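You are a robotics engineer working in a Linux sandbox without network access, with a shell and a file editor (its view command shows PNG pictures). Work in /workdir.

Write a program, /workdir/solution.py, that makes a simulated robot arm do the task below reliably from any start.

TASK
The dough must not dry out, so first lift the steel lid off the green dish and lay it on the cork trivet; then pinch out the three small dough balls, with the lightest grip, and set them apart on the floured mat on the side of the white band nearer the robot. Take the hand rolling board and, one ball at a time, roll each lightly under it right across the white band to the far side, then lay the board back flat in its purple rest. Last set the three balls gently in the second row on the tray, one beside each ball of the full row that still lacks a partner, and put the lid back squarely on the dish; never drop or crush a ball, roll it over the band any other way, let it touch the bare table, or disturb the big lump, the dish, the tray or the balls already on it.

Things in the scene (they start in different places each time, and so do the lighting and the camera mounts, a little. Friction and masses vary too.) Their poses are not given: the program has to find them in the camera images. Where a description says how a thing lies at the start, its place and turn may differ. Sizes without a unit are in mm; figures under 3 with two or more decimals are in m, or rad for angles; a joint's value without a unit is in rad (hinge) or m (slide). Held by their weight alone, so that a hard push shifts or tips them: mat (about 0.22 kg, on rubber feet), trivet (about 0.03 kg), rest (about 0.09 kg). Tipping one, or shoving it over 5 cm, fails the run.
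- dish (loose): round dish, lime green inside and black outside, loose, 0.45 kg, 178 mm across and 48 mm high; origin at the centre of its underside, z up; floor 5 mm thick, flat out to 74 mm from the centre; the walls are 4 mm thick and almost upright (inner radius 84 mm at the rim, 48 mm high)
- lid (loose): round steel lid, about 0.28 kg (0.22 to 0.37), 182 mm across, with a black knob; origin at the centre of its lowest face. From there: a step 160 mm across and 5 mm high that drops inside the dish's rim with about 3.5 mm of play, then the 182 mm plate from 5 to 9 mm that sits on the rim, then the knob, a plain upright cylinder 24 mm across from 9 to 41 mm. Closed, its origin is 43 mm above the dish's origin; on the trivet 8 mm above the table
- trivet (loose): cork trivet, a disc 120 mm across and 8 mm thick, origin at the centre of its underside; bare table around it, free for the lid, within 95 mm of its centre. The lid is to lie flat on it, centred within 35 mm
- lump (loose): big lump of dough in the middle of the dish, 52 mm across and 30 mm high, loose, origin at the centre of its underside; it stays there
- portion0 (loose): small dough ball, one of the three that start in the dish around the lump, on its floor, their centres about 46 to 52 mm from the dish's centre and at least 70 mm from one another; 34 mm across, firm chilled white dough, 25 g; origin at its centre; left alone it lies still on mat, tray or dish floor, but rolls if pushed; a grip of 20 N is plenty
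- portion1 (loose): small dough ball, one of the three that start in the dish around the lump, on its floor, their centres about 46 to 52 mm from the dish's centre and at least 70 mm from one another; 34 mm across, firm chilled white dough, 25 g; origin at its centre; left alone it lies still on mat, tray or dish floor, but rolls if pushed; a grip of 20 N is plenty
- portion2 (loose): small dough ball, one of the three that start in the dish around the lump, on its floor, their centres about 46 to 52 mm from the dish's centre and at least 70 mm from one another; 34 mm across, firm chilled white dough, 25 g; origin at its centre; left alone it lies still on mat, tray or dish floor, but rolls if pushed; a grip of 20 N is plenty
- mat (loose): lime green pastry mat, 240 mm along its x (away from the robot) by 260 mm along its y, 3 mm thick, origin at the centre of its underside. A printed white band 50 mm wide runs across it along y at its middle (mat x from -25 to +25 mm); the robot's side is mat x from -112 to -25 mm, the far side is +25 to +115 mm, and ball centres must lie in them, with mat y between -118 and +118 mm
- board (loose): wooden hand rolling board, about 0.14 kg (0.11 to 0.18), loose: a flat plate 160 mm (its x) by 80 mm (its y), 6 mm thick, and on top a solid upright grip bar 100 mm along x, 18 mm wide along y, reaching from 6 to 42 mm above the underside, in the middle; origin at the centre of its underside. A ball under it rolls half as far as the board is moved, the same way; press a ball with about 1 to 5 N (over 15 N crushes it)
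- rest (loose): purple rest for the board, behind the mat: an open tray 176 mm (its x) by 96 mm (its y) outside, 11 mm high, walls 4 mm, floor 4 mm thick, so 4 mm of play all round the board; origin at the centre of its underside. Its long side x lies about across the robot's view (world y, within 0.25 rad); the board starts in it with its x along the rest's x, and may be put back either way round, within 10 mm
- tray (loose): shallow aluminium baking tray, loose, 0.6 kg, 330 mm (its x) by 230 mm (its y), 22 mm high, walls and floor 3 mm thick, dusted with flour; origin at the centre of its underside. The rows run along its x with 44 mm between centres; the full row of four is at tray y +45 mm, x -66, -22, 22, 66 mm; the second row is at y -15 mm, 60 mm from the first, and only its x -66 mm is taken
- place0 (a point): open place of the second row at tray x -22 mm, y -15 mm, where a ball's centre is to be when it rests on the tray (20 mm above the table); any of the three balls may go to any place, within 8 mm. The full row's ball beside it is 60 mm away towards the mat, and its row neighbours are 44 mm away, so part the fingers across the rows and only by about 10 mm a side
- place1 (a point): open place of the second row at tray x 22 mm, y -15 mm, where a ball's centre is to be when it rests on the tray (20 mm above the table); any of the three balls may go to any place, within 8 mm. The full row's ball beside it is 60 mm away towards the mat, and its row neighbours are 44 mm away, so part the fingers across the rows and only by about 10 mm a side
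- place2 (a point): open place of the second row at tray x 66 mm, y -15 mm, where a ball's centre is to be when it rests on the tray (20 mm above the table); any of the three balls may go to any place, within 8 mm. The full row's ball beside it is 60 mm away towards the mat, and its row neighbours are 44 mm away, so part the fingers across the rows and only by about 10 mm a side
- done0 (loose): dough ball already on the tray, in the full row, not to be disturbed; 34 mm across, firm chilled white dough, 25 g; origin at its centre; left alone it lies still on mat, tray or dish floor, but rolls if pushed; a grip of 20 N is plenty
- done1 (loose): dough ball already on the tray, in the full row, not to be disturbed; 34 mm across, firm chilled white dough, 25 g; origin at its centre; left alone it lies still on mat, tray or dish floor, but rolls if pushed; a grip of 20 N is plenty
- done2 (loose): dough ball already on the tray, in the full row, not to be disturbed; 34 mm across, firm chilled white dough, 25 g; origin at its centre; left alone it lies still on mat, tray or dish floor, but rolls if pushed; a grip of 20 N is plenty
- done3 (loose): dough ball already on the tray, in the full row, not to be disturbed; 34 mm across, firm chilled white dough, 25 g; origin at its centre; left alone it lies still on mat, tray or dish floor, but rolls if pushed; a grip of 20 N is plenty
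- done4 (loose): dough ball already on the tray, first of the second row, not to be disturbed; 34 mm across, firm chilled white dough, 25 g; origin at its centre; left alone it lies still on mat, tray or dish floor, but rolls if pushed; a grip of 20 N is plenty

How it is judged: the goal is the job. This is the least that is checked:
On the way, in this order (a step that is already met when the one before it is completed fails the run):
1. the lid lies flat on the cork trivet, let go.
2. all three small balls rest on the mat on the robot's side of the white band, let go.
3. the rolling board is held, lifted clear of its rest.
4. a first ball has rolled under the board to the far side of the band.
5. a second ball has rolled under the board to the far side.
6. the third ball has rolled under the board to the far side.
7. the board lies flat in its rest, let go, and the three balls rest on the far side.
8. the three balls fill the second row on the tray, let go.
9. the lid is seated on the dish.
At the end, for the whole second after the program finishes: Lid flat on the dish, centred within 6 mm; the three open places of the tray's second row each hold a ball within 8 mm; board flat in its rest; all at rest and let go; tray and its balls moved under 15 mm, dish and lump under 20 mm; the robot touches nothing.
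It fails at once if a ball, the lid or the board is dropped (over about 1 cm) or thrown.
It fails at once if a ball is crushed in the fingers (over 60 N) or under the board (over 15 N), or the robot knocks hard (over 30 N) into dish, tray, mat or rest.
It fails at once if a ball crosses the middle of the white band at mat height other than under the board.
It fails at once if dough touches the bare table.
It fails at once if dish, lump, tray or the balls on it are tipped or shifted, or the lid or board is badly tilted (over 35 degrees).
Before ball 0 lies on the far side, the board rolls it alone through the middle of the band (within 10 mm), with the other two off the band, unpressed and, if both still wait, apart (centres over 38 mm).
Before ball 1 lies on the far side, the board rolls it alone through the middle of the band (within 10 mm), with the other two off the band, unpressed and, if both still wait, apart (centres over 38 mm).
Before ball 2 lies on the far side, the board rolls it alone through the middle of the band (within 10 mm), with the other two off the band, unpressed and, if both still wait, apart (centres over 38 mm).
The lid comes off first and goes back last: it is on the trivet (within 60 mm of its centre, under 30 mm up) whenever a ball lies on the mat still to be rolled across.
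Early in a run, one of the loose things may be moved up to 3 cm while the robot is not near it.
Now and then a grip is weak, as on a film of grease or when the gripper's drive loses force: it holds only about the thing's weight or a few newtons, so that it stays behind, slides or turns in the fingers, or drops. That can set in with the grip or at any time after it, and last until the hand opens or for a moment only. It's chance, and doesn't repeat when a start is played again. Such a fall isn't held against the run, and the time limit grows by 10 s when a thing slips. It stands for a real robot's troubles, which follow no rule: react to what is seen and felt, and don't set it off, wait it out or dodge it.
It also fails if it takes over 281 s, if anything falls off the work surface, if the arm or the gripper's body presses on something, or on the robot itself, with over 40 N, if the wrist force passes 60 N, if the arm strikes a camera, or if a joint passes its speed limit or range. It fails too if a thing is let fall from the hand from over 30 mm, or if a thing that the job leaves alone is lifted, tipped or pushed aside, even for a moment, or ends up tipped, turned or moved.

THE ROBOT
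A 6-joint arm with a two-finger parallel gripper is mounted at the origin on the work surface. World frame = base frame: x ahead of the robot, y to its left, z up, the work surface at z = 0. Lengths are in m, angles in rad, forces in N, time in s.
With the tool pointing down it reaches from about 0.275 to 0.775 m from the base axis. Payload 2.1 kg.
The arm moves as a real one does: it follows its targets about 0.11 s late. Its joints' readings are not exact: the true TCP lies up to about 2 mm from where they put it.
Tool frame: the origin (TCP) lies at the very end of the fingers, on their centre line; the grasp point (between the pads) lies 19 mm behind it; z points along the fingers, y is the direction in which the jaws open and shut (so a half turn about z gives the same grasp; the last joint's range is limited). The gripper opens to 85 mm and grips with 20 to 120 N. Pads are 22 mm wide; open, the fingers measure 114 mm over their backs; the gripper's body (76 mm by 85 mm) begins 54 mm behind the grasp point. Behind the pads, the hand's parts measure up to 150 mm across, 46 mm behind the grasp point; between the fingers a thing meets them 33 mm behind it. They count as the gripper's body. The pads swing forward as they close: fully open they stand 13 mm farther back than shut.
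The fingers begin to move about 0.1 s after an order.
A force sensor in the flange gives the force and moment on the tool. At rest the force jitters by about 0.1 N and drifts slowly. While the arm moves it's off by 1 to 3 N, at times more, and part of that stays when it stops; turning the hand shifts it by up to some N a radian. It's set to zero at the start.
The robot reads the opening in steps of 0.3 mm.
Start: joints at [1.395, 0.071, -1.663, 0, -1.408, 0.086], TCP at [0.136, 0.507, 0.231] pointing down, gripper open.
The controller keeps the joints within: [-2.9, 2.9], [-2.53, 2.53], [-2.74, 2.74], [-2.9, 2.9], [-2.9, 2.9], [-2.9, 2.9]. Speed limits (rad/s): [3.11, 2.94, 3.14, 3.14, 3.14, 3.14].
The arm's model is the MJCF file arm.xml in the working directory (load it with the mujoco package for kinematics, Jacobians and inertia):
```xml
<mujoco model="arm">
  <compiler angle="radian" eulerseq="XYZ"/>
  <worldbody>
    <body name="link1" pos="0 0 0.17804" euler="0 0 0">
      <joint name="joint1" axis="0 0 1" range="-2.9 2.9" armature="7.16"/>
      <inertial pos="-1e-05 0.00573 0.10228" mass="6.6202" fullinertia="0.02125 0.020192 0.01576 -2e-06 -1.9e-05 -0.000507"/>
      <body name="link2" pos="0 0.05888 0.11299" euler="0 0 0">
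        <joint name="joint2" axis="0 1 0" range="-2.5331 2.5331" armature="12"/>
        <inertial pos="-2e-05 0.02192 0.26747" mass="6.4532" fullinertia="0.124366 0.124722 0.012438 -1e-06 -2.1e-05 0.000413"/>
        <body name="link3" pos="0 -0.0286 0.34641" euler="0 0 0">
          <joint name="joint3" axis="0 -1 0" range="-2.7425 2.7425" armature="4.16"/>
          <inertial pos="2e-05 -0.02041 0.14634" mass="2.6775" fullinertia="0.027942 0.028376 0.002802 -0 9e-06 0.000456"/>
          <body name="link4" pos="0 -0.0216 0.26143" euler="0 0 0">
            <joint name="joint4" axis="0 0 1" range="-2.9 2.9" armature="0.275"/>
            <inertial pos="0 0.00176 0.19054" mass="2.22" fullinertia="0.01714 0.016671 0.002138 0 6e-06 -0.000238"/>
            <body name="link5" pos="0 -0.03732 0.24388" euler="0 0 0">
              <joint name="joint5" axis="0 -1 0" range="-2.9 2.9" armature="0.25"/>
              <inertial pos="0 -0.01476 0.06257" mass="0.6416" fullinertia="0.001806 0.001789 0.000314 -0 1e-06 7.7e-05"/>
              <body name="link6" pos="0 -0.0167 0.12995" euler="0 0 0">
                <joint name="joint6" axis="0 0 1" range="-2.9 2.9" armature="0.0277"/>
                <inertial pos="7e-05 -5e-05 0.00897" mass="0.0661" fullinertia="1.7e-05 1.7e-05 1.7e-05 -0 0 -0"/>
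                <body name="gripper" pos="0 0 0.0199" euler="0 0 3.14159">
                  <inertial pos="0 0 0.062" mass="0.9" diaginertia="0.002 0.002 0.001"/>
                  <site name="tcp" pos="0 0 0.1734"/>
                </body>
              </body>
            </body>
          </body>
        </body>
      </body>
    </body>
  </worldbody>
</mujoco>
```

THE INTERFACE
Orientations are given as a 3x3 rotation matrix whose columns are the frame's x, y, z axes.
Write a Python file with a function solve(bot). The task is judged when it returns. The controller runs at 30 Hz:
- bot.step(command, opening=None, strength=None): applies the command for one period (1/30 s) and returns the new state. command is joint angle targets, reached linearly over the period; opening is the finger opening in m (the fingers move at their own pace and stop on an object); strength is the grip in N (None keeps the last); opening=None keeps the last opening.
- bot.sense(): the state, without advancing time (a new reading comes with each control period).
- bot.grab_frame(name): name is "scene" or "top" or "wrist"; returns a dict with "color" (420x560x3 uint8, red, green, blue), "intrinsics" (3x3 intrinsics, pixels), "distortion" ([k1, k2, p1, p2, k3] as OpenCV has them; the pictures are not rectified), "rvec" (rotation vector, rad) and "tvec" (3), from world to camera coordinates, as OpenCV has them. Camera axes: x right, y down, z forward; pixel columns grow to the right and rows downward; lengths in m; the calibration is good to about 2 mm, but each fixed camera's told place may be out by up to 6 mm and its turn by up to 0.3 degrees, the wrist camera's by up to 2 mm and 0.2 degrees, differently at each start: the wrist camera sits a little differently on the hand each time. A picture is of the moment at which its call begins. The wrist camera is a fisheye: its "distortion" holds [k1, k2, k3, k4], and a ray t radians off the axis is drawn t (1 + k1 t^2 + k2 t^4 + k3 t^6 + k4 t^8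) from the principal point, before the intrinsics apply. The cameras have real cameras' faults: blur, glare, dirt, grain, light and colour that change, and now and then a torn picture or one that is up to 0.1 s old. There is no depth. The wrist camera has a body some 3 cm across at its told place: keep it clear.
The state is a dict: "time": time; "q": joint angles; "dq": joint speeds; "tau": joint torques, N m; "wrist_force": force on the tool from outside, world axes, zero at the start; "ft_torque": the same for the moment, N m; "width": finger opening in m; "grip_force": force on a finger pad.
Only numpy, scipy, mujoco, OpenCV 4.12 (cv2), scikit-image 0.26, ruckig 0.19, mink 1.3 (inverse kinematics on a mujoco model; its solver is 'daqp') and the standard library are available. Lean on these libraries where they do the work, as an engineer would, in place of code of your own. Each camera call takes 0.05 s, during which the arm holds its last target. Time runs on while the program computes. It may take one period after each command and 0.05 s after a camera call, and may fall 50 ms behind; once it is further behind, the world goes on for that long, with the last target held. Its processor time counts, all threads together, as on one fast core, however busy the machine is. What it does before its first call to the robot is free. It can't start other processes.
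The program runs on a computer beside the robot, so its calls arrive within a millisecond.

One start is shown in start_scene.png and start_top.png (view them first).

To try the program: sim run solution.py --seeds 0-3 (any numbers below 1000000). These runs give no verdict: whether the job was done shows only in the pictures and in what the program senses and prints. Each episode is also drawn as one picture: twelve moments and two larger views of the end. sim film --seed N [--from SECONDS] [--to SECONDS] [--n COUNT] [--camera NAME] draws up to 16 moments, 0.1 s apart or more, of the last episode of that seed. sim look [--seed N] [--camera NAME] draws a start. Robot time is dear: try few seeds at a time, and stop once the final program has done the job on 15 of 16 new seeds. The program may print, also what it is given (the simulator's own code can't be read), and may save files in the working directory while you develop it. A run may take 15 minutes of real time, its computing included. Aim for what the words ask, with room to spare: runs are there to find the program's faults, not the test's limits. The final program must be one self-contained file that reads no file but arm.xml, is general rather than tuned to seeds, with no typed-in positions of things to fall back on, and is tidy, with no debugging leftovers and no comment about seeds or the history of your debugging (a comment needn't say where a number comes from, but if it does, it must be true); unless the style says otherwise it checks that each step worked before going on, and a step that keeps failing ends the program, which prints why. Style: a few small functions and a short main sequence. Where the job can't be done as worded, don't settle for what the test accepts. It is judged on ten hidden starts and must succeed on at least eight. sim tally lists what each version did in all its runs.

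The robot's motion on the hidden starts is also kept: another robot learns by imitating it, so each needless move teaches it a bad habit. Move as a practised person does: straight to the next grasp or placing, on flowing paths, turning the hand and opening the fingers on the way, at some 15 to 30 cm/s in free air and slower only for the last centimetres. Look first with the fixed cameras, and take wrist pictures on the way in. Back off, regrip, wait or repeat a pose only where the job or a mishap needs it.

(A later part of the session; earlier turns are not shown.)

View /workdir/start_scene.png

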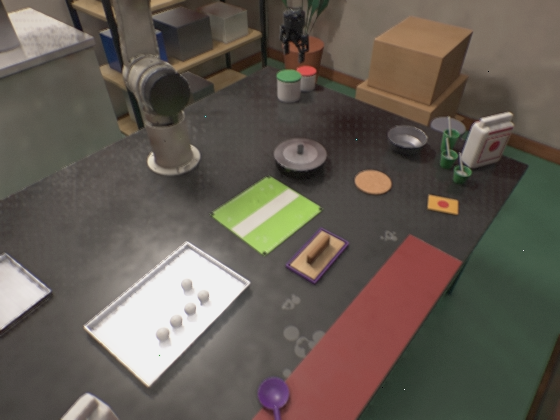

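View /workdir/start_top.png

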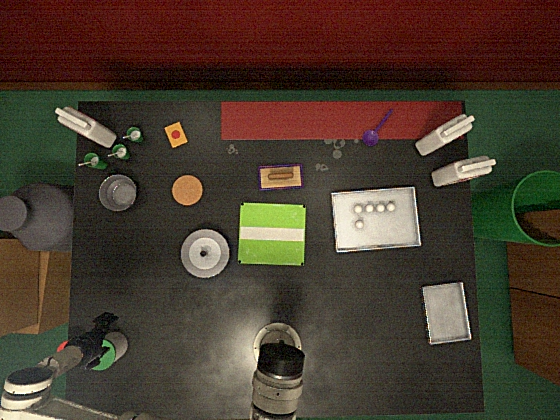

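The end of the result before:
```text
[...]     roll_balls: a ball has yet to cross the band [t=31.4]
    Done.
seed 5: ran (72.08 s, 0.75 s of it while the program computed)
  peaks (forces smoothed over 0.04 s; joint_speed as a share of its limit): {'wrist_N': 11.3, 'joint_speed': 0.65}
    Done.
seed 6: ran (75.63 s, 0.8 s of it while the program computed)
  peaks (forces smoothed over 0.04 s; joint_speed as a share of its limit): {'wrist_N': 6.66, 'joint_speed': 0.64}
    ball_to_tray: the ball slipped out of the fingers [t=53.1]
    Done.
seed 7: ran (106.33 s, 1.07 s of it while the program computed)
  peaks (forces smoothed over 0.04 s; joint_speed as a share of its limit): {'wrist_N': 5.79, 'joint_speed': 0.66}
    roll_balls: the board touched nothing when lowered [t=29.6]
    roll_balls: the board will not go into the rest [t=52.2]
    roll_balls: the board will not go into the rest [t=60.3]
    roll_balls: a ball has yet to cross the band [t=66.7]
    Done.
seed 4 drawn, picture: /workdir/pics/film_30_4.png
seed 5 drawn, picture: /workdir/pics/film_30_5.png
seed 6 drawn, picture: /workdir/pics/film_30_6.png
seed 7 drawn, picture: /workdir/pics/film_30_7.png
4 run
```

```bash
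cd /workdir; awk '$1>22 && $1<33' data/r4.txt; echo; awk '$1>50 && $1<59' data/r6.txt; echo; awk '($1>23 && $1<68) || /roll_/' data/r7.txt; python dev/plot.py 7 24-68
```

View /workdir/p.png

```text
   22.13 spot mat     462.9  -30.0 yaw -0.031 off  2.5 dz  -0.0 q 0.95 d 0.08 hyaw -1.26  
   23.38 TOUCH ball gap 0.4 offset 0.0+0.0j 11.0
   23.58 spot ball    408.7 -103.6 yaw  0.000 off  0.2 dz  -0.0 q 1.00 d 0.08 hyaw -1.26  
   23.58 CONFIRM ball 0.2
   24.57 spot rest    669.8  -41.2 yaw  1.778 off 15.2 dz  -0.0 q 0.48 d 0.21 hyaw -1.28  
   24.57 spot board   682.4  -38.8 yaw  1.783 off  9.1 dz  -0.0 q 0.76 d 0.22 hyaw -1.28  
   24.98 spot rest    684.1  -35.9 yaw  1.786 off  7.2 dz   0.0 q 1.00 d 0.13 hyaw -1.33  
   24.98 spot board   684.7  -36.2 yaw  1.787 off  3.4 dz   0.0 q 1.00 d 0.13 hyaw -1.33  
   26.27 spot rest    685.5  -36.7 yaw  1.777 off  1.7 dz  -0.0 q 1.00 d 0.08 hyaw -1.35  
   26.27 spot board   684.4  -37.2 yaw  1.786 off  1.1 dz  -0.0 q 1.00 d 0.08 hyaw -1.35  
   26.27 GRASP board w 17.2 yaw -1.35
   27.32 spot board   544.2    2.3 yaw  2.355 off  1.4 dz  -5.0 q 1.00 d 0.08 hyaw -0.78 free 
   27.70 spot board   440.2   30.2 yaw  2.778 off  1.5 dz  -5.1 q 1.00 d 0.08 hyaw -0.36 free 
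   28.35 TOUCH board gap 3.1 offset 0.8-0.7j -11.0
   29.32 spot board   499.7   14.4 yaw  2.532 off  1.2 dz  -5.3 q 1.00 d 0.08 hyaw -0.60 free 
   29.70 spot board   603.4  -13.9 yaw  2.115 off  0.8 dz  -5.1 q 1.00 d 0.08 hyaw -1.03 free 
   31.18 TOUCH board gap 0.3 offset 0.8-0.7j -11.0
   31.38 spot rest    685.4  -36.7 yaw  1.780 off  0.2 dz  -0.0 q 1.00 d 0.08 hyaw -1.36  
   31.38 spot board   685.4  -36.5 yaw  1.778 off  0.1 dz  -0.0 q 1.00 d 0.08 hyaw -1.36  
   31.38 CONFIRM board 0.1
   31.80 spot rest    685.5  -36.5 yaw  1.780 off  0.2 dz  -0.0 q 1.00 d 0.08 hyaw -1.36  
   31.80 spot board   685.4  -36.2 yaw  1.779 off  0.3 dz  -0.0 q 0.97 d 0.08 hyaw -1.36  
   31.98 spot rest    685.6  -36.2 yaw  1.779 off  0.3 dz  -0.0 q 0.94 d 0.08 hyaw -1.36  
   31.98 spot board   685.6  -36.0 yaw  1.778 off  0.3 dz  -0.0 q 1.00 d 0.08 hyaw -1.36  

   50.15 spot ball    492.7 -299.3 yaw -0.009 off  1.0 dz  -0.0 q 0.87 d 0.08 hyaw -0.01  
   50.15 CONFIRM ball 1.0
   51.13 spot ball    539.9  -17.0 yaw -0.000 off  3.4 dz   0.0 q 1.00 d 0.22 hyaw -0.01  
   51.55 spot ball    538.5  -18.4 yaw -0.000 off  2.0 dz  -0.0 q 0.90 d 0.12 hyaw -0.01  
   52.70 GRASP ball w 32.4 yaw -0.01
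   54.37 search 538-25j yaw 0.00 z 0.020 score 0.53
   54.37 search 475+92j yaw 0.00 z 0.020 score 0.27
   54.58 spot ball    536.5  -18.6 yaw  0.001 off  6.4 dz  -0.0 q 1.00 d 0.09 hyaw -0.01  
   54.80 spot ball    536.3  -18.7 yaw  0.001 off  0.1 dz  -0.0 q 1.00 d 0.08 hyaw -0.01  
   55.02 spot ball    536.2  -18.8 yaw  0.001 off  0.2 dz  -0.0 q 0.96 d 0.05 hyaw -0.01  
   55.23 spot ball    536.2  -19.1 yaw  0.001 off  0.3 dz  -0.0 q 0.99 d 0.06 hyaw -0.01  
   57.22 GRASP ball w 32.4 yaw -0.01
   58.18 spot tray    512.6 -284.3 yaw -0.004 off  1.3 dz   0.0 q 0.90 d 0.19 hyaw -0.01  
   58.60 spot tray    514.1 -283.5 yaw -0.005 off  1.7 dz   0.0 q 0.85 d 0.11 hyaw -0.01  

   23.38 spot rest    707.4  -39.9 yaw  1.322 off  0.9 dz   0.0 q 1.00 d 0.13 hyaw -1.66  
   23.38 spot board   706.6  -40.7 yaw  1.311 off 10.2 dz   0.0 q 0.93 d 0.13 hyaw -1.66  
   24.73 spot rest    707.7  -40.5 yaw  1.314 off  0.7 dz  -0.0 q 1.00 d 0.08 hyaw -1.83  
   24.73 spot board   706.7  -41.7 yaw  1.312 off  1.0 dz  -0.0 q 1.00 d 0.08 hyaw -1.83  
   24.73 GRASP board w 17.2 yaw -1.83
   25.81 spot board   568.3    0.1 yaw  2.128 off  0.6 dz  -2.6 q 1.00 d 0.08 hyaw -1.02 free 
   26.19 spot board   471.5   29.1 yaw  2.693 off  0.6 dz  -3.5 q 1.00 d 0.08 hyaw -0.45 free 
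roll_balls: the board touched nothing when lowered [t=29.6]
   30.51 spot board   401.0   51.6 yaw  3.143 off  5.9 dz   9.9 q 0.62 d 0.08 hyaw 0.00 free 
   30.89 spot board   403.8  -16.2 yaw  3.144 off  6.4 dz  -5.9 q 0.64 d 0.08 hyaw 0.00 free 
   31.64 TOUCH board gap 2.9 offset 0.9+0.4j -11.0
   35.27 spot board   574.3  -87.9 yaw  3.146 off  1.9 dz  -3.7 q 1.00 d 0.08 hyaw 0.00 free 
   35.27 spot ball    563.0 -118.0 yaw -0.000 off 19.7 dz  -0.0 q 0.22 d 0.09 hyaw 0.00  NONE
   35.69 spot board   468.8  -48.8 yaw  3.146 off  2.0 dz  -4.0 q 1.00 d 0.08 hyaw 0.00 free 
   35.69 spot ball    531.7  -98.9 yaw -0.000 off 24.1 dz  -0.0 q 0.45 d 0.04 hyaw 0.00  
   36.48 TOUCH board gap 1.5 offset 0.9+0.4j -11.0
   40.17 spot board   575.8  -11.2 yaw  3.145 off  2.4 dz  -4.1 q 1.00 d 0.08 hyaw -0.00 free 
   40.17 spot ball    564.4  -41.2 yaw -0.000 off 21.8 dz  -0.0 q 0.19 d 0.10 hyaw -0.00  NONE
   40.17 spot ball    533.1  -99.6 yaw -0.000 off 22.6 dz  -0.0 q 0.58 d 0.14 hyaw -0.00  
   40.59 spot board   469.6   25.7 yaw  3.144 off  2.7 dz  -4.3 q 1.00 d 0.08 hyaw 0.00 free 
   40.59 spot ball    550.3  -21.4 yaw -0.000 off  5.2 dz  -0.0 q 0.80 d 0.03 hyaw 0.00  
   40.59 spot ball    532.6  -99.5 yaw -0.000 off  0.5 dz  -0.0 q 0.90 d 0.11 hyaw 0.00  
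   43.91 TOUCH board gap -11.3 offset 0.9+0.4j -11.0
   45.01 spot board   529.6   17.2 yaw  3.696 off  5.5 dz  -6.7 q 0.64 d 0.08 hyaw 0.55 free 
   45.39 spot board   629.1  -11.3 yaw  4.122 off  4.9 dz   8.4 q 0.62 d 0.08 hyaw 0.98 free 
   46.38 TOUCH board gap 5.7 offset 0.9+0.4j -11.0
   46.89 spot board   706.7  -41.8 yaw  4.457 off  1.4 dz  -7.1 q 1.00 d 0.08 hyaw 1.31 free 
   46.89 spot board   706.8  -41.8 yaw  4.457 off  1.4 dz  -7.0 q 1.00 d 0.08 hyaw 1.31 free 
   46.89 spot rest    707.0  -40.1 yaw  1.317 off  0.8 dz   0.0 q 1.00 d 0.08 hyaw 1.31  
   47.67 TOUCH board gap 4.3 offset 0.9+0.4j -11.0
   48.19 spot board   705.9  -41.5 yaw  4.459 off  1.5 dz  -6.0 q 1.00 d 0.08 hyaw 1.31 free 
   48.19 spot board   706.0  -41.5 yaw  4.458 off  1.5 dz  -6.2 q 1.00 d 0.08 hyaw 1.31 free 
   48.19 spot rest    706.9  -40.0 yaw  1.316 off  0.0 dz  -0.0 q 1.00 d 0.08 hyaw 1.31  
   48.91 TOUCH board gap 3.8 offset 0.9+0.4j -11.0
   49.42 spot board   706.0  -41.5 yaw  4.458 off  1.5 dz  -5.6 q 1.00 d 0.08 hyaw 1.31 free 
   49.42 spot board   706.1  -41.4 yaw  4.458 off  1.4 dz  -5.3 q 1.00 d 0.08 hyaw 1.31 free 
   49.42 spot rest    707.0  -40.0 yaw  1.316 off  0.1 dz  -0.0 q 1.00 d 0.08 hyaw 1.31  
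   50.11 TOUCH board gap 3.5 offset 0.9+0.4j -11.0
   50.62 spot board   706.0  -41.5 yaw  4.459 off  1.5 dz  -5.4 q 1.00 d 0.08 hyaw 1.31 free 
   50.62 spot board   706.1  -41.4 yaw  4.458 off  1.4 dz  -5.2 q 1.00 d 0.08 hyaw 1.31 free 
   50.62 spot rest    706.9  -40.0 yaw  1.316 off  0.0 dz  -0.0 q 1.00 d 0.08 hyaw 1.31  
   51.38 TOUCH board gap 3.2 offset 0.9+0.4j -11.0
   51.89 spot board   706.0  -41.4 yaw  4.458 off  1.5 dz  -5.1 q 1.00 d 0.08 hyaw 1.31 free 
   51.89 spot board   706.0  -41.4 yaw  4.459 off  1.5 dz  -5.0 q 1.00 d 0.08 hyaw 1.31 free 
   51.89 spot rest    707.0  -40.0 yaw  1.316 off  0.0 dz   0.0 q 1.00 d 0.08 hyaw 1.31  
roll_balls: the board will not go into the rest [t=52.2]
   52.88 spot board   706.5  -41.4 yaw  4.460 off  1.4 dz  -5.3 q 1.00 d 0.08 hyaw 1.31 free 
   53.26 spot board   707.8  -41.4 yaw  4.459 off  1.4 dz  -5.3 q 1.00 d 0.08 hyaw 1.31 free 
   54.34 TOUCH board gap 2.9 offset 0.9+0.4j -11.0
   54.86 spot board   705.9  -41.4 yaw  4.459 off  1.5 dz  -5.0 q 1.00 d 0.08 hyaw 1.31 free 
   54.86 spot board   706.3  -41.4 yaw  4.459 off  1.5 dz  -5.0 q 1.00 d 0.08 hyaw 1.31 free 
   54.86 spot rest    706.9  -40.0 yaw  1.315 off  0.0 dz  -0.0 q 1.00 d 0.08 hyaw 1.31  
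   55.67 TOUCH board gap 2.7 offset 0.9+0.4j -11.0
   56.19 spot board   705.9  -41.4 yaw  4.458 off  1.5 dz  -4.7 q 1.00 d 0.08 hyaw 1.31 free 
   56.19 spot board   706.0  -41.4 yaw  4.458 off  1.5 dz  -4.6 q 1.00 d 0.08 hyaw 1.31 free 
   56.19 spot rest    707.0  -40.1 yaw  1.317 off  0.1 dz   0.0 q 1.00 d 0.08 hyaw 1.31  
   57.01 TOUCH board gap 2.5 offset 0.9+0.4j -11.0
   57.52 spot board   706.0  -41.5 yaw  4.459 off  1.5 dz  -4.5 q 1.00 d 0.08 hyaw 1.32 free 
   57.52 spot board   706.1  -41.5 yaw  4.460 off  1.5 dz  -4.5 q 1.00 d 0.08 hyaw 1.32 free 
   57.52 spot rest    707.0  -40.0 yaw  1.317 off  0.0 dz   0.0 q 1.00 d 0.08 hyaw 1.32  
   58.27 TOUCH board gap 2.4 offset 0.9+0.4j -11.0
   58.79 spot board   706.0  -41.5 yaw  4.459 off  1.5 dz  -4.4 q 1.00 d 0.08 hyaw 1.31 free 
   58.79 spot board   706.1  -41.5 yaw  4.459 off  1.5 dz  -4.4 q 1.00 d 0.08 hyaw 1.31 free 
   58.79 spot rest    707.0  -40.0 yaw  1.316 off  0.0 dz  -0.0 q 1.00 d 0.08 hyaw 1.31  
   59.54 TOUCH board gap 2.3 offset 0.9+0.4j -11.0
   60.06 spot board   706.0  -41.4 yaw  4.459 off  1.5 dz  -4.3 q 1.00 d 0.08 hyaw 1.31 free 
   60.06 spot board   706.1  -41.4 yaw  4.458 off  1.5 dz  -4.5 q 1.00 d 0.08 hyaw 1.31 free 
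   60.06 spot rest    707.0  -40.1 yaw  1.317 off  0.0 dz  -0.0 q 1.00 d 0.08 hyaw 1.31  
roll_balls: the board will not go into the rest [t=60.3]
   61.04 spot board   706.5  -41.3 yaw  4.460 off  1.4 dz  -4.6 q 1.00 d 0.08 hyaw 1.32 free 
   61.42 spot board   707.8  -41.4 yaw  4.458 off  1.4 dz  -4.4 q 1.00 d 0.08 hyaw 1.32 free 
   62.58 TOUCH board gap 2.2 offset 0.9+0.4j -11.0
   63.09 spot board   706.0  -41.4 yaw  4.459 off  1.5 dz  -4.3 q 1.00 d 0.08 hyaw 1.32 free 
   63.09 spot board   706.6  -41.3 yaw  4.460 off  1.3 dz  -3.7 q 1.00 d 0.08 hyaw 1.32 free 
   63.09 spot rest    707.0  -40.0 yaw  1.316 off  0.0 dz  -0.0 q 1.00 d 0.08 hyaw 1.32  
   63.91 TOUCH board gap 2.1 offset 0.9+0.4j -11.0
   64.42 spot board   706.0  -41.4 yaw  4.459 off  1.5 dz  -4.2 q 1.00 d 0.08 hyaw 1.31 free 
   64.42 spot board   706.2  -41.4 yaw  4.458 off  1.4 dz  -4.1 q 1.00 d 0.08 hyaw 1.31 free 
   64.42 spot rest    707.0  -40.1 yaw  1.317 off  0.1 dz  -0.0 q 1.00 d 0.08 hyaw 1.31  
   65.24 TOUCH board gap 2.1 offset 0.9+0.4j -11.0
   65.76 spot board   706.2  -41.4 yaw  4.460 off  1.4 dz  -3.9 q 1.00 d 0.08 hyaw 1.32 free 
   65.76 spot board   706.2  -41.4 yaw  4.459 off  1.4 dz  -4.2 q 1.00 d 0.08 hyaw 1.32 free 
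   65.76 spot rest    707.0  -40.1 yaw  1.316 off  0.0 dz   0.0 q 1.00 d 0.08 hyaw 1.32  
   66.54 TOUCH board gap 2.0 offset 0.9+0.4j -11.0
   66.74 spot rest    707.0  -40.1 yaw  1.316 off  0.1 dz   0.0 q 1.00 d 0.08 hyaw 1.31  
   66.74 spot board   707.4  -41.0 yaw  4.461 off  1.0 dz  -0.0 q 1.00 d 0.08 hyaw 1.31  
   66.74 CONFIRM board 1.0
roll_balls: a ball has yet to cross the band [t=66.7]
   67.16 spot rest    707.0  -40.0 yaw  1.317 off  0.1 dz   0.0 q 1.00 d 0.08 hyaw 1.31  
   67.16 spot board   707.5  -41.0 yaw  4.461 off  0.1 dz  -0.0 q 0.97 d 0.08 hyaw 1.31  
   67.34 spot rest    707.2  -39.8 yaw  1.318 off  0.2 dz   0.0 q 0.94 d 0.08 hyaw 1.32  
   67.34 spot board   707.4  -40.9 yaw  4.457 off  0.2 dz  -0.0 q 1.00 d 0.08 hyaw 1.32
```

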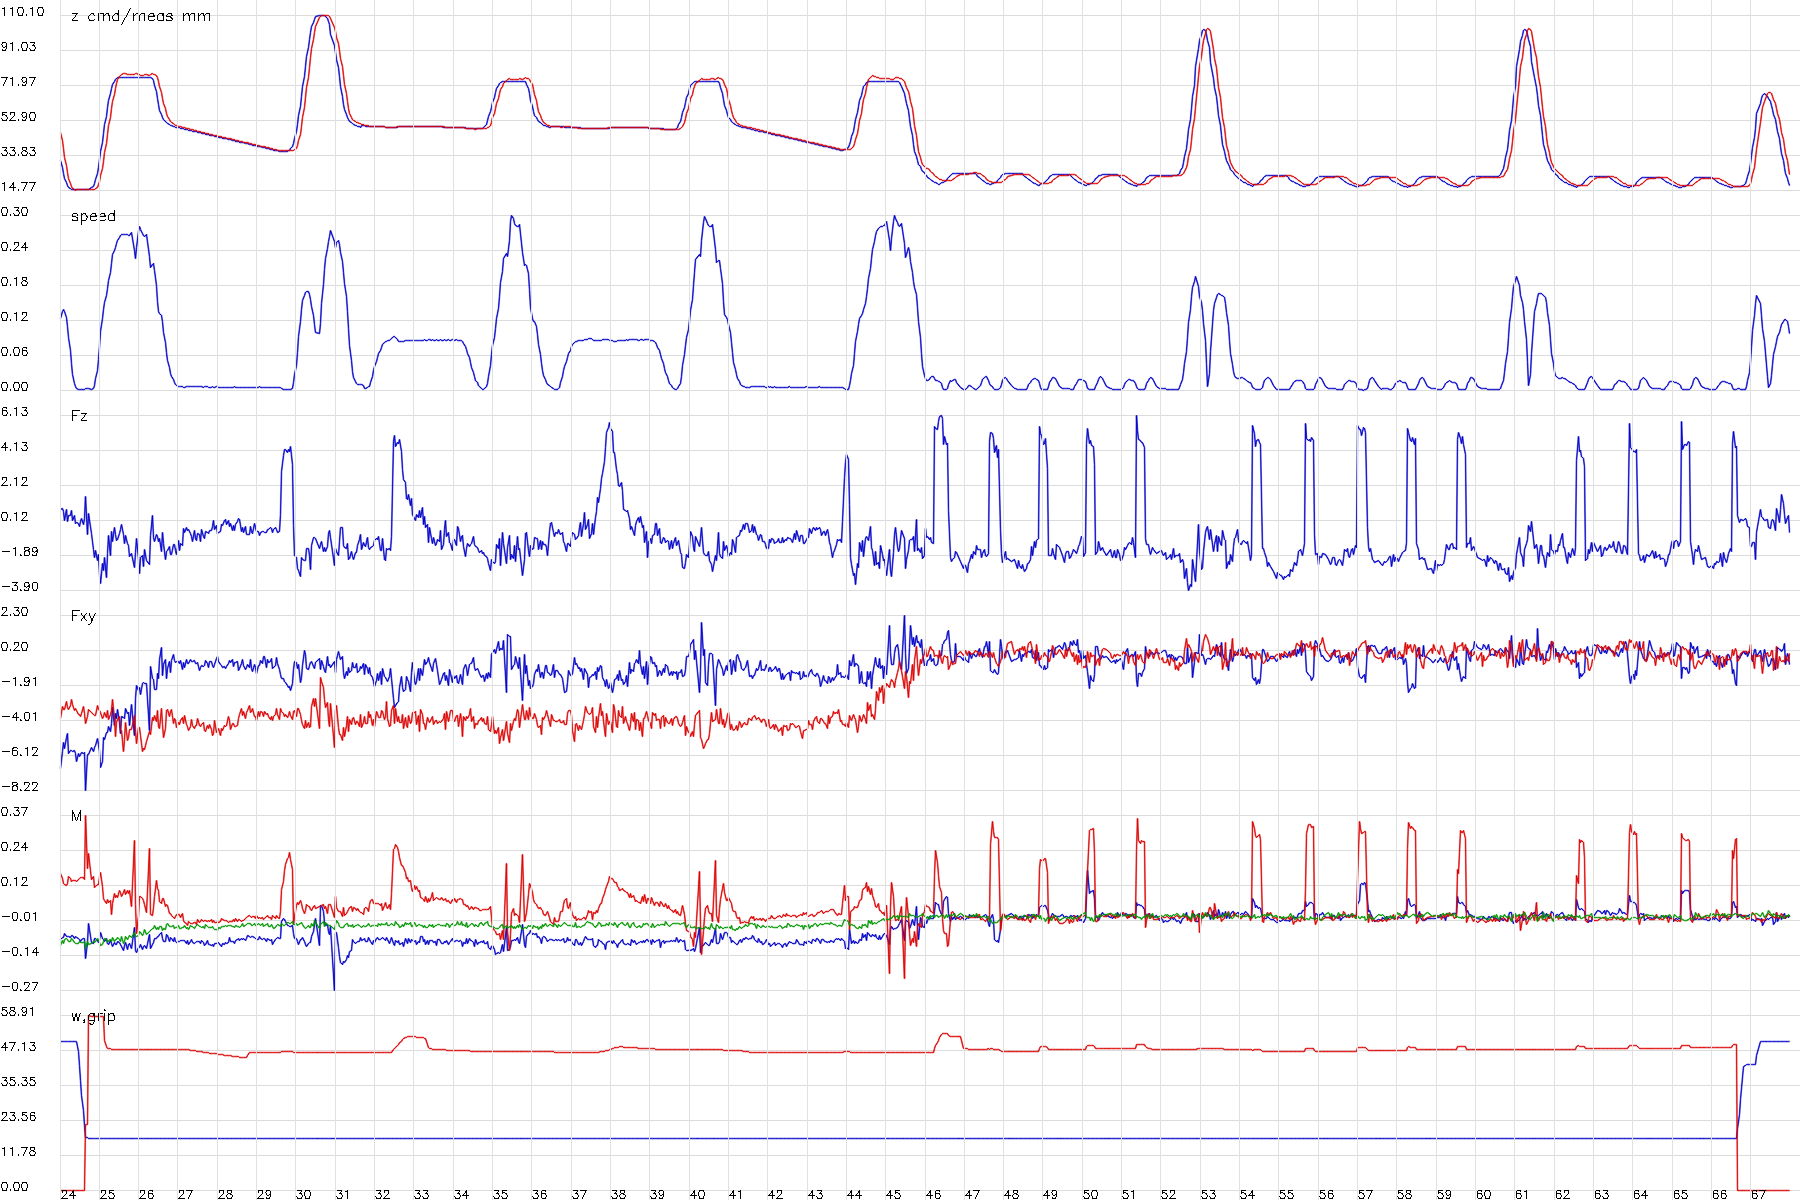

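```bash
cd /workdir; python dev/plot.py 4 27.85-28.5 t; python dev/plot.py 7 26.5-27.6 t; python dev/plot.py 5 28.0-29.3 t; grep -h TOUCH data/r[2356].txt | awk '{printf "%s:%s ",$3,$5}'; python dev/plot.py 6 52.5-53.5 t
```

```text
27.85 cz 75.42 p [403.6   40.57  77.88] F [ 2.7  5.5 -0.3] M [ 0.19 -0.09 -0.05] [17.2 58.7]
27.88 cz 73.98 p [396.1   42.62  77.72] F [ 1.2  6.9 -0.6] M [ 0.21 -0.01 -0.06] [17.2 58.7]
27.92 cz 71.56 p [388.89  44.56  77.34] F [ 1.1  6.2 -0.7] M [ 0.2   0.02 -0.05] [17.2 58.7]
27.95 cz 68.28 p [382.61  46.37  76.67] F [ 1.2  6.4 -0.8] M [ 0.21 -0.01 -0.04] [17.2 58.7]
27.98 cz 64.33 p [377.18  47.94  75.5 ] F [-0.   6.6 -0.4] M [ 0.19  0.07 -0.05] [17.2 58.7]
28.02 cz 60.93 p [372.94  49.32  73.59] F [ 0.8  6.4 -0.6] M [ 0.21  0.02 -0.05] [17.2 58.7]
28.05 cz 58.10 p [369.59  50.46  70.9 ] F [ 0.5  6.6 -1.5] M [ 0.21  0.01 -0.05] [17.2 58.7]
28.08 cz 55.87 p [366.75  51.27  67.69] F [-0.4  6.4 -1.1] M [ 0.21  0.03 -0.05] [17.2 58.7]
28.12 cz 54.26 p [364.41  51.76  64.28] F [ 0.3  6.6 -1.7] M [ 0.2   0.02 -0.05] [17.2 58.7]
28.15 cz 53.11 p [362.6   52.01  61.1 ] F [ 0.9  6.9 -2.5] M [ 0.2   0.01 -0.04] [17.2 58.7]
28.18 cz 52.27 p [361.28  52.07  58.31] F [ 0.6  6.2 -2. ] M [ 0.17 -0.01 -0.03] [17.2 58.7]
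28.22 cz 51.59 p [360.41  52.02  56.04] F [ 1.   6.2 -2.1] M [ 0.18 -0.02 -0.05] [17.2 58.7]
28.25 cz 51.03 p [359.91  51.91  54.25] F [ 1.1  5.5 -1.7] M [ 0.17 -0.03 -0.04] [17.2 58.7]
28.28 cz 50.55 p [359.65  51.84  52.9 ] F [ 1.   5.6 -1.3] M [ 0.18 -0.04 -0.05] [17.2 58.7]
28.32 cz 50.15 p [359.54  51.81  51.88] F [ 1.2  5.1 -1.1] M [ 0.16 -0.03 -0.05] [17.2 58.7]
28.35 cz 49.81 p [359.5   51.8   51.13] F [ 1.   5.3 -0.7] M [ 0.17 -0.03 -0.04] [17.2 58.7]
28.38 cz 50.95 p [359.49  51.8   50.57] F [ 1.1  5.6 -0.6] M [ 0.16 -0.03 -0.04] [17.2 58.7]
28.42 cz 51.10 p [359.4   51.78  50.24] F [ 1.4  5.5 -0.3] M [ 0.16 -0.02 -0.04] [17.2 58.7]
28.45 cz 51.49 p [359.36  51.76  50.21] F [ 1.   5.3 -0.4] M [ 0.15 -0.02 -0.04] [17.2 58.7]
28.48 cz 52.26 p [359.43  51.78  50.32] F [ 1.2  5.  -0.6] M [ 0.16 -0.04 -0.03] [17.2 58.7]

26.51 cz 61.18 p [407.    48.68  73.93] F [-1.5 -4.4 -1.1] M [-0.07  0.1  -0.05] [17.2 47.5]
26.54 cz 58.30 p [403.71  49.87  71.28] F [-0.4 -4.5 -1. ] M [-0.07  0.06 -0.04] [17.2 47.5]
26.57 cz 56.01 p [400.92  50.73  68.1 ] F [ 0.4 -3.3 -1.7] M [-0.06  0.05 -0.03] [17.2 47.5]
26.61 cz 54.32 p [398.56  51.29  64.74] F [-1.3 -4.3 -0.6] M [-0.08  0.07 -0.05] [17.2 47.4]
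26.64 cz 53.13 p [396.8   51.64  61.63] F [-0.7 -5.1 -1.2] M [-0.09  0.07 -0.04] [17.2 47.4]
26.68 cz 52.27 p [395.56  51.81  58.91] F [-0.3 -4.5 -2.1] M [-0.09  0.04 -0.05] [17.2 47.4]
26.71 cz 51.59 p [394.75  51.87  56.64] F [-1.5 -3.4 -1.7] M [-0.07  0.04 -0.03] [17.2 47.4]
26.74 cz 51.03 p [394.27  51.83  54.83] F [-0.9 -3.4 -1.7] M [-0.07  0.04 -0.02] [17.2 47.4]
26.77 cz 50.55 p [394.02  51.77  53.42] F [-0.5 -3.8 -1.4] M [-0.09  0.01 -0.04] [17.2 47.4]
26.81 cz 50.15 p [393.92  51.76  52.34] F [-1.1 -3.5 -1.9] M [-0.08  0.01 -0.04] [17.2 47.4]
26.84 cz 49.81 p [393.86  51.74  51.52] F [-0.4 -3.4 -1.9] M [-0.08  0.   -0.04] [17.2 47.4]
26.88 cz 49.52 p [393.81  51.73  50.86] F [-0.1 -4.2 -1.3] M [-0.09 -0.   -0.03] [17.2 47.4]
26.91 cz 49.27 p [393.79  51.72  50.38] F [-0.4 -3.9 -1.3] M [-0.08 -0.01 -0.04] [17.2 47.4]
26.94 cz 49.06 p [393.77  51.72  50.  ] F [-0.6 -4.  -1.7] M [-0.09 -0.   -0.04] [17.2 47.4]
26.98 cz 48.89 p [393.77  51.72  49.71] F [-0.5 -4.5 -1.9] M [-0.1   0.01 -0.04] [17.2 47.4]
27.01 cz 48.72 p [393.76  51.72  49.47] F [-0.5 -4.2 -1.1] M [-0.09  0.01 -0.03] [17.2 47.4]
27.04 cz 48.56 p [393.76  51.73  49.28] F [-0.6 -4.3 -1.6] M [-0.09  0.01 -0.04] [17.2 47.4]
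27.07 cz 48.39 p [393.76  51.76  49.11] F [-0.4 -4.  -1.2] M [-0.09 -0.   -0.04] [17.2 47.4]
27.11 cz 48.22 p [393.76  51.79  48.94] F [-0.9 -3.8 -1.3] M [-0.09  0.01 -0.04] [17.2 47.4]
27.14 cz 48.06 p [393.74  51.82  48.76] F [-0.5 -4.2 -0.4] M [-0.09 -0.01 -0.04] [17.2 47.5]
27.18 cz 47.89 p [393.75  51.86  48.61] F [-0.8 -3.8 -0.6] M [-0.09 -0.02 -0.03] [17.2 47.4]
27.21 cz 47.72 p [393.76  51.88  48.45] F [-0.4 -4.3 -0.3] M [-0.1  -0.03 -0.04] [17.2 47.3]
27.24 cz 47.56 p [393.75  51.91  48.27] F [-0.6 -4.4 -0.5] M [-0.09 -0.03 -0.04] [17.2 47.3]
27.27 cz 47.39 p [393.73  51.92  48.09] F [-0.6 -4.7 -0.5] M [-0.1  -0.02 -0.05] [17.2 47.2]
27.31 cz 47.22 p [393.7   51.94  47.9 ] F [-0.3 -4.4 -0.7] M [-0.09 -0.02 -0.03] [17.2 47.1]
27.34 cz 47.06 p [393.67  51.94  47.7 ] F [-0.5 -4.  -0.8] M [-0.08 -0.03 -0.04] [17.2 47. ]
27.38 cz 46.89 p [393.64  51.95  47.51] F [-0.5 -4.4 -1.1] M [-0.1  -0.03 -0.04] [17.2 47. ]
27.41 cz 46.72 p [393.62  51.95  47.32] F [-0.4 -4.5 -0.5] M [-0.1  -0.02 -0.04] [17.2 46.9]
27.44 cz 46.56 p [393.6   51.95  47.13] F [-0.6 -4.3 -0.9] M [-0.1  -0.02 -0.04] [17.2 46.8]
27.48 cz 46.39 p [393.58  51.95  46.95] F [-0.6 -4.4 -1. ] M [-0.09 -0.03 -0.03] [17.2 46.8]
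27.51 cz 46.22 p [393.57  51.96  46.77] F [-0.6 -3.9 -0.6] M [-0.09 -0.01 -0.03] [17.2 46.7]
27.54 cz 46.06 p [393.57  51.96  46.6 ] F [-1.  -4.4 -0.7] M [-0.09 -0.02 -0.03] [17.2 46.6]
27.57 cz 45.89 p [393.55  51.95  46.42] F [-0.8 -4.4 -1.1] M [-0.1  -0.02 -0.04] [17.2 46.6]

28.01 cz 54.18 p [ 379.88 -156.45   63.97] F [ 4.2 -2.3 -0.7] M [-0.12 -0.24 -0.1 ] [17.2 58.5]
28.04 cz 53.09 p [ 378.28 -156.75   60.82] F [ 3.1 -2.  -0.2] M [-0.1  -0.19 -0.08] [17.2 58.5]
28.07 cz 52.27 p [ 377.11 -156.86   58.06] F [ 3.5 -1.9 -1. ] M [-0.1  -0.23 -0.1 ] [17.2 58.5]
28.11 cz 51.59 p [ 376.38 -156.86   55.82] F [ 4.7 -2.2 -1.7] M [-0.12 -0.27 -0.1 ] [17.2 58.5]
28.14 cz 51.03 p [ 375.97 -156.82   54.07] F [ 3.9 -1.5 -2. ] M [-0.12 -0.27 -0.1 ] [17.2 58.5]
28.18 cz 50.55 p [ 375.82 -156.77   52.78] F [ 4. -1. -2.] M [-0.1  -0.25 -0.09] [17.2 58.5]
28.21 cz 50.15 p [ 375.78 -156.75   51.82] F [ 4.4 -1.7 -1.8] M [-0.14 -0.29 -0.09] [17.2 58.5]
28.24 cz 49.81 p [ 375.79 -156.76   51.13] F [ 4.7 -1.8 -1.3] M [-0.12 -0.32 -0.11] [17.2 58.5]
28.27 cz 49.52 p [ 375.81 -156.77   50.61] F [ 5.3 -1.2 -1.8] M [-0.11 -0.3  -0.11] [17.2 58.5]
28.31 cz 49.27 p [ 375.83 -156.78   50.22] F [ 5.1 -1.7 -1.8] M [-0.1  -0.32 -0.12] [17.2 58.5]
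28.34 cz 49.06 p [ 375.85 -156.78   49.91] F [ 5.2 -1.9 -1.6] M [-0.1  -0.31 -0.11] [17.2 58.5]
28.38 cz 48.89 p [ 375.87 -156.79   49.67] F [ 4.8 -1.9 -1.2] M [-0.09 -0.29 -0.1 ] [17.2 58.5]
28.41 cz 48.72 p [ 375.89 -156.79   49.46] F [ 4.7 -1.8 -1. ] M [-0.08 -0.28 -0.1 ] [17.2 58.5]
28.44 cz 48.56 p [ 375.87 -156.81   49.27] F [ 4.7 -1.9 -0.8] M [-0.09 -0.28 -0.11] [17.2 58.5]
28.48 cz 48.39 p [ 375.87 -156.83   49.09] F [ 4.5 -1.4 -1.1] M [-0.08 -0.27 -0.1 ] [17.2 58.5]
28.51 cz 48.22 p [ 375.85 -156.86   48.93] F [ 4.4 -2.  -0.8] M [-0.09 -0.27 -0.1 ] [17.2 58.5]
28.54 cz 48.06 p [ 375.84 -156.89   48.76] F [ 4.6 -1.4 -0.4] M [-0.06 -0.28 -0.1 ] [17.2 58.5]
28.57 cz 47.89 p [ 375.84 -156.93   48.61] F [ 4.3 -1.6  0.4] M [-0.07 -0.29 -0.1 ] [17.2 58.5]
28.61 cz 48.42 p [ 375.86 -156.97   48.46] F [ 4.4 -1.6  1.3] M [-0.04 -0.34 -0.1 ] [17.2 58.5]
28.64 cz 48.41 p [ 375.88 -157.     48.39] F [ 4.3 -1.2  1.8] M [-0.04 -0.38 -0.11] [17.2 58.6]
28.68 cz 48.42 p [ 375.87 -157.02   48.39] F [ 4.3 -1.6  1.7] M [-0.04 -0.38 -0.1 ] [17.2 58.6]
28.71 cz 48.43 p [ 375.87 -157.03   48.39] F [ 4.4 -1.3  1.9] M [-0.04 -0.37 -0.1 ] [17.2 58.6]
28.74 cz 48.43 p [ 375.87 -157.03   48.38] F [ 4.1 -1.3  1.7] M [-0.04 -0.38 -0.11] [17.2 58.6]
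28.77 cz 48.44 p [ 375.84 -157.03   48.33] F [ 4.  -1.6  2.3] M [-0.06 -0.41 -0.1 ] [17.2 58.7]
28.81 cz 48.45 p [ 375.89 -157.04   48.26] F [ 3.8 -1.6  3.1] M [-0.07 -0.39 -0.09] [17.2 58.8]
28.84 cz 48.49 p [ 376.19 -157.12   48.28] F [ 4.1 -2.1  2.7] M [-0.09 -0.39 -0.08] [17.2 58.8]
28.88 cz 48.51 p [ 376.75 -157.21   48.34] F [ 3.8 -1.4  2.1] M [-0.07 -0.34 -0.08] [17.2 58.7]
28.91 cz 48.52 p [ 377.59 -157.26   48.42] F [ 3.7 -1.6  0.9] M [-0.07 -0.31 -0.09] [17.2 58.7]
28.94 cz 48.51 p [ 378.69 -157.27   48.49] F [ 3.9 -1.7  0.1] M [-0.1  -0.31 -0.1 ] [17.2 58.7]
28.98 cz 48.49 p [ 380.05 -157.22   48.53] F [ 4.  -2.1 -0.5] M [-0.11 -0.29 -0.09] [17.2 58.7]
29.01 cz 48.44 p [ 381.67 -157.14   48.55] F [ 4.  -1.5 -0.1] M [-0.12 -0.3  -0.08] [17.2 58.7]
29.04 cz 48.41 p [ 383.54 -157.03   48.54] F [ 3.7 -1.9 -0.1] M [-0.12 -0.3  -0.08] [17.2 58.7]
29.07 cz 48.38 p [ 385.66 -156.91   48.51] F [ 4.1 -2.2  0.1] M [-0.13 -0.33 -0.1 ] [17.2 58.7]
29.11 cz 48.35 p [ 388.06 -156.8    48.47] F [ 3.6 -1.9  0.6] M [-0.08 -0.32 -0.09] [17.2 58.7]
29.14 cz 48.33 p [ 390.65 -156.7    48.42] F [ 3.6 -2.2  0.8] M [-0.13 -0.32 -0.07] [17.2 58.7]
29.18 cz 48.32 p [ 393.38 -156.58   48.38] F [ 3.2 -3.   2. ] M [-0.14 -0.36 -0.09] [17.2 58.8]
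29.21 cz 48.33 p [ 396.17 -156.48   48.33] F [ 4.8 -1.4  2.7] M [-0.08 -0.38 -0.1 ] [17.2 58.8]
29.24 cz 48.35 p [ 399.   -156.37   48.29] F [ 3.9 -0.8  3. ] M [-0.08 -0.39 -0.1 ] [17.2 58.9]
29.27 cz 48.38 p [ 401.84 -156.26   48.26] F [ 4.3 -1.3  3.2] M [-0.09 -0.37 -0.09] [17.2 58.9]

lid:-0.4 ball:0.3 ball:0.4 ball:0.4 board:0.5 board:0.6 board:0.4 board:0.3 ball:-0.5 ball:-0.5 ball:-0.5 lid:0.7 lid:-0.5 ball:0.3 ball:0.5 ball:0.4 board:0.6 board:0.6 board:0.4 board:0.3 ball:-0.7 ball:1.9 ball:-0.7 lid:0.8 lid:-0.4 ball:0.5 ball:0.5 ball:0.7 board:0.6 board:0.4 board:0.4 board:0.3 ball:0.6 ball:-0.5 ball:3.0 lid:4.1 lid:0.8 lid:-0.5 ball:0.5 ball:0.4 ball:0.4 board:0.9 board:1.0 board:1.1 board:0.3 ball:-0.4 ball:-0.2 ball:-0.6 lid:0.7 52.50 cz 9.00 p [538.06 -18.71   8.81] F [ 3.2 -6.3  0.5] M [-0.19 -0.08  0.22] [52.1  0. ]
52.53 cz 9.00 p [538.2  -18.73   8.82] F [ 3.1 -6.1  0.2] M [-0.18 -0.08  0.21] [48.5  0. ]
52.57 cz 9.00 p [538.29 -18.75   8.82] F [ 3.2 -5.7  0.7] M [-0.18 -0.09  0.22] [43.8  0. ]
52.60 cz 9.00 p [538.34 -18.75   8.83] F [ 3.  -5.8  0.4] M [-0.18 -0.09  0.21] [38.8  0. ]
52.63 cz 9.00 p [538.35 -18.76   8.83] F [ 3.3 -5.6  0.6] M [-0.17 -0.08  0.21] [33.8  0.3]
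52.67 cz 9.00 p [538.38 -18.77   8.86] F [ 2.9 -5.2  2.3] M [-0.13 -0.07  0.2 ] [32.4 19.7]
52.70 cz 9.00 p [538.4  -18.75   8.91] F [ 2.9 -5.3  1.8] M [-0.16 -0.05  0.2 ] [32.4 19.7]
52.73 cz 9.02 p [538.42 -18.74   8.94] F [ 2.7 -5.5  1.4] M [-0.18 -0.05  0.21] [32.4 19.8]
52.77 cz 9.17 p [538.43 -18.72   8.96] F [ 2.9 -5.9  0.7] M [-0.21 -0.04  0.21] [32.4 19.8]
52.80 cz 9.56 p [538.45 -18.7    8.99] F [ 3.2 -5.5  0.9] M [-0.22 -0.05  0.21] [32.4 19.8]
52.83 cz 10.33 p [538.47 -18.66   9.04] F [ 2.5 -5.5  0.1] M [-0.18 -0.06  0.2 ] [32.4 19.8]
52.87 cz 11.59 p [538.55 -18.62   9.2 ] F [ 2.6 -5.3 -0.1] M [-0.16 -0.08  0.21] [32.4 19.8]
52.90 cz 13.48 p [538.57 -18.58   9.55] F [ 2.7 -5.3 -0.2] M [-0.15 -0.08  0.19] [33.2  5.8]
52.93 cz 16.10 p [538.29 -18.57  10.22] F [ 2.7 -5.2 -0.4] M [-0.16 -0.08  0.18] [33.5  2.3]
52.97 cz 19.40 p [537.87 -18.57  11.29] F [ 3.5 -5.  -1.2] M [-0.14 -0.1   0.2 ] [33.5  2. ]
53.00 cz 23.26 p [537.45 -18.57  12.96] F [ 3.2 -5.2 -1.3] M [-0.13 -0.11  0.21] [33.5  1.6]
53.03 cz 27.57 p [537.2  -18.57  15.39] F [ 2.9 -5.5 -1.1] M [-0.14 -0.08  0.18] [33.5  1.5]
53.07 cz 32.18 p [537.19 -18.57  18.63] F [ 3.3 -5.7 -1.1] M [-0.13 -0.09  0.2 ] [33.5  0.9]
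53.10 cz 36.99 p [537.37 -18.56  22.57] F [ 2.4 -5.8 -1.4] M [-0.14 -0.1   0.2 ] [33.  0.]
53.13 cz 41.86 p [537.68 -18.58  27.1 ] F [ 3.5 -4.7 -1.4] M [-0.11 -0.11  0.2 ] [29.4  0.3]
53.17 cz 46.66 p [538.04 -18.83  32.01] F [ 4.2 -5.7 -0.9] M [-0.12 -0.11  0.22] [24.1  0. ]
53.20 cz 50.54 p [538.37 -19.49  37.1 ] F [ 3.6 -5.7  0.8] M [-0.14 -0.09  0.21] [18.8  0. ]
53.23 cz 53.49 p [538.69 -20.67  42.19] F [ 2.8 -4.8 -0.5] M [-0.11 -0.1   0.2 ] [13.3  0. ]
53.27 cz 55.60 p [539.06 -22.33  46.97] F [ 3.3 -5.2  0.3] M [-0.13 -0.1   0.22] [8. 0.]
53.30 cz 56.95 p [539.39 -24.33  51.09] F [ 2.7 -5.8  0.7] M [-0.15 -0.1   0.21] [2.5 0. ]
53.33 cz 57.60 p [539.64 -26.44  54.38] F [ 3.5 -6.2  1.2] M [-0.17 -0.11  0.21] [0.3 0. ]
53.37 cz 57.63 p [539.7  -28.4   56.67] F [ 3.7 -5.4  1.3] M [-0.18 -0.1   0.21] [0. 0.]
53.40 cz 57.77 p [539.64 -29.99  58.02] F [ 3.4 -5.5  1. ] M [-0.19 -0.09  0.21] [0. 0.]
53.43 cz 58.16 p [539.41 -31.01  58.53] F [ 2.9 -5.4  0.7] M [-0.19 -0.08  0.2 ] [0. 0.]
53.47 cz 58.93 p [539.05 -31.53  58.54] F [ 2.7 -5.5  0.4] M [-0.19 -0.08  0.21] [3.6 0. ]
53.50 cz 60.20 p [538.68 -31.69  58.54] F [ 3.1 -4.9  0.7] M [-0.17 -0.09  0.21] [8.3 0. ]
```

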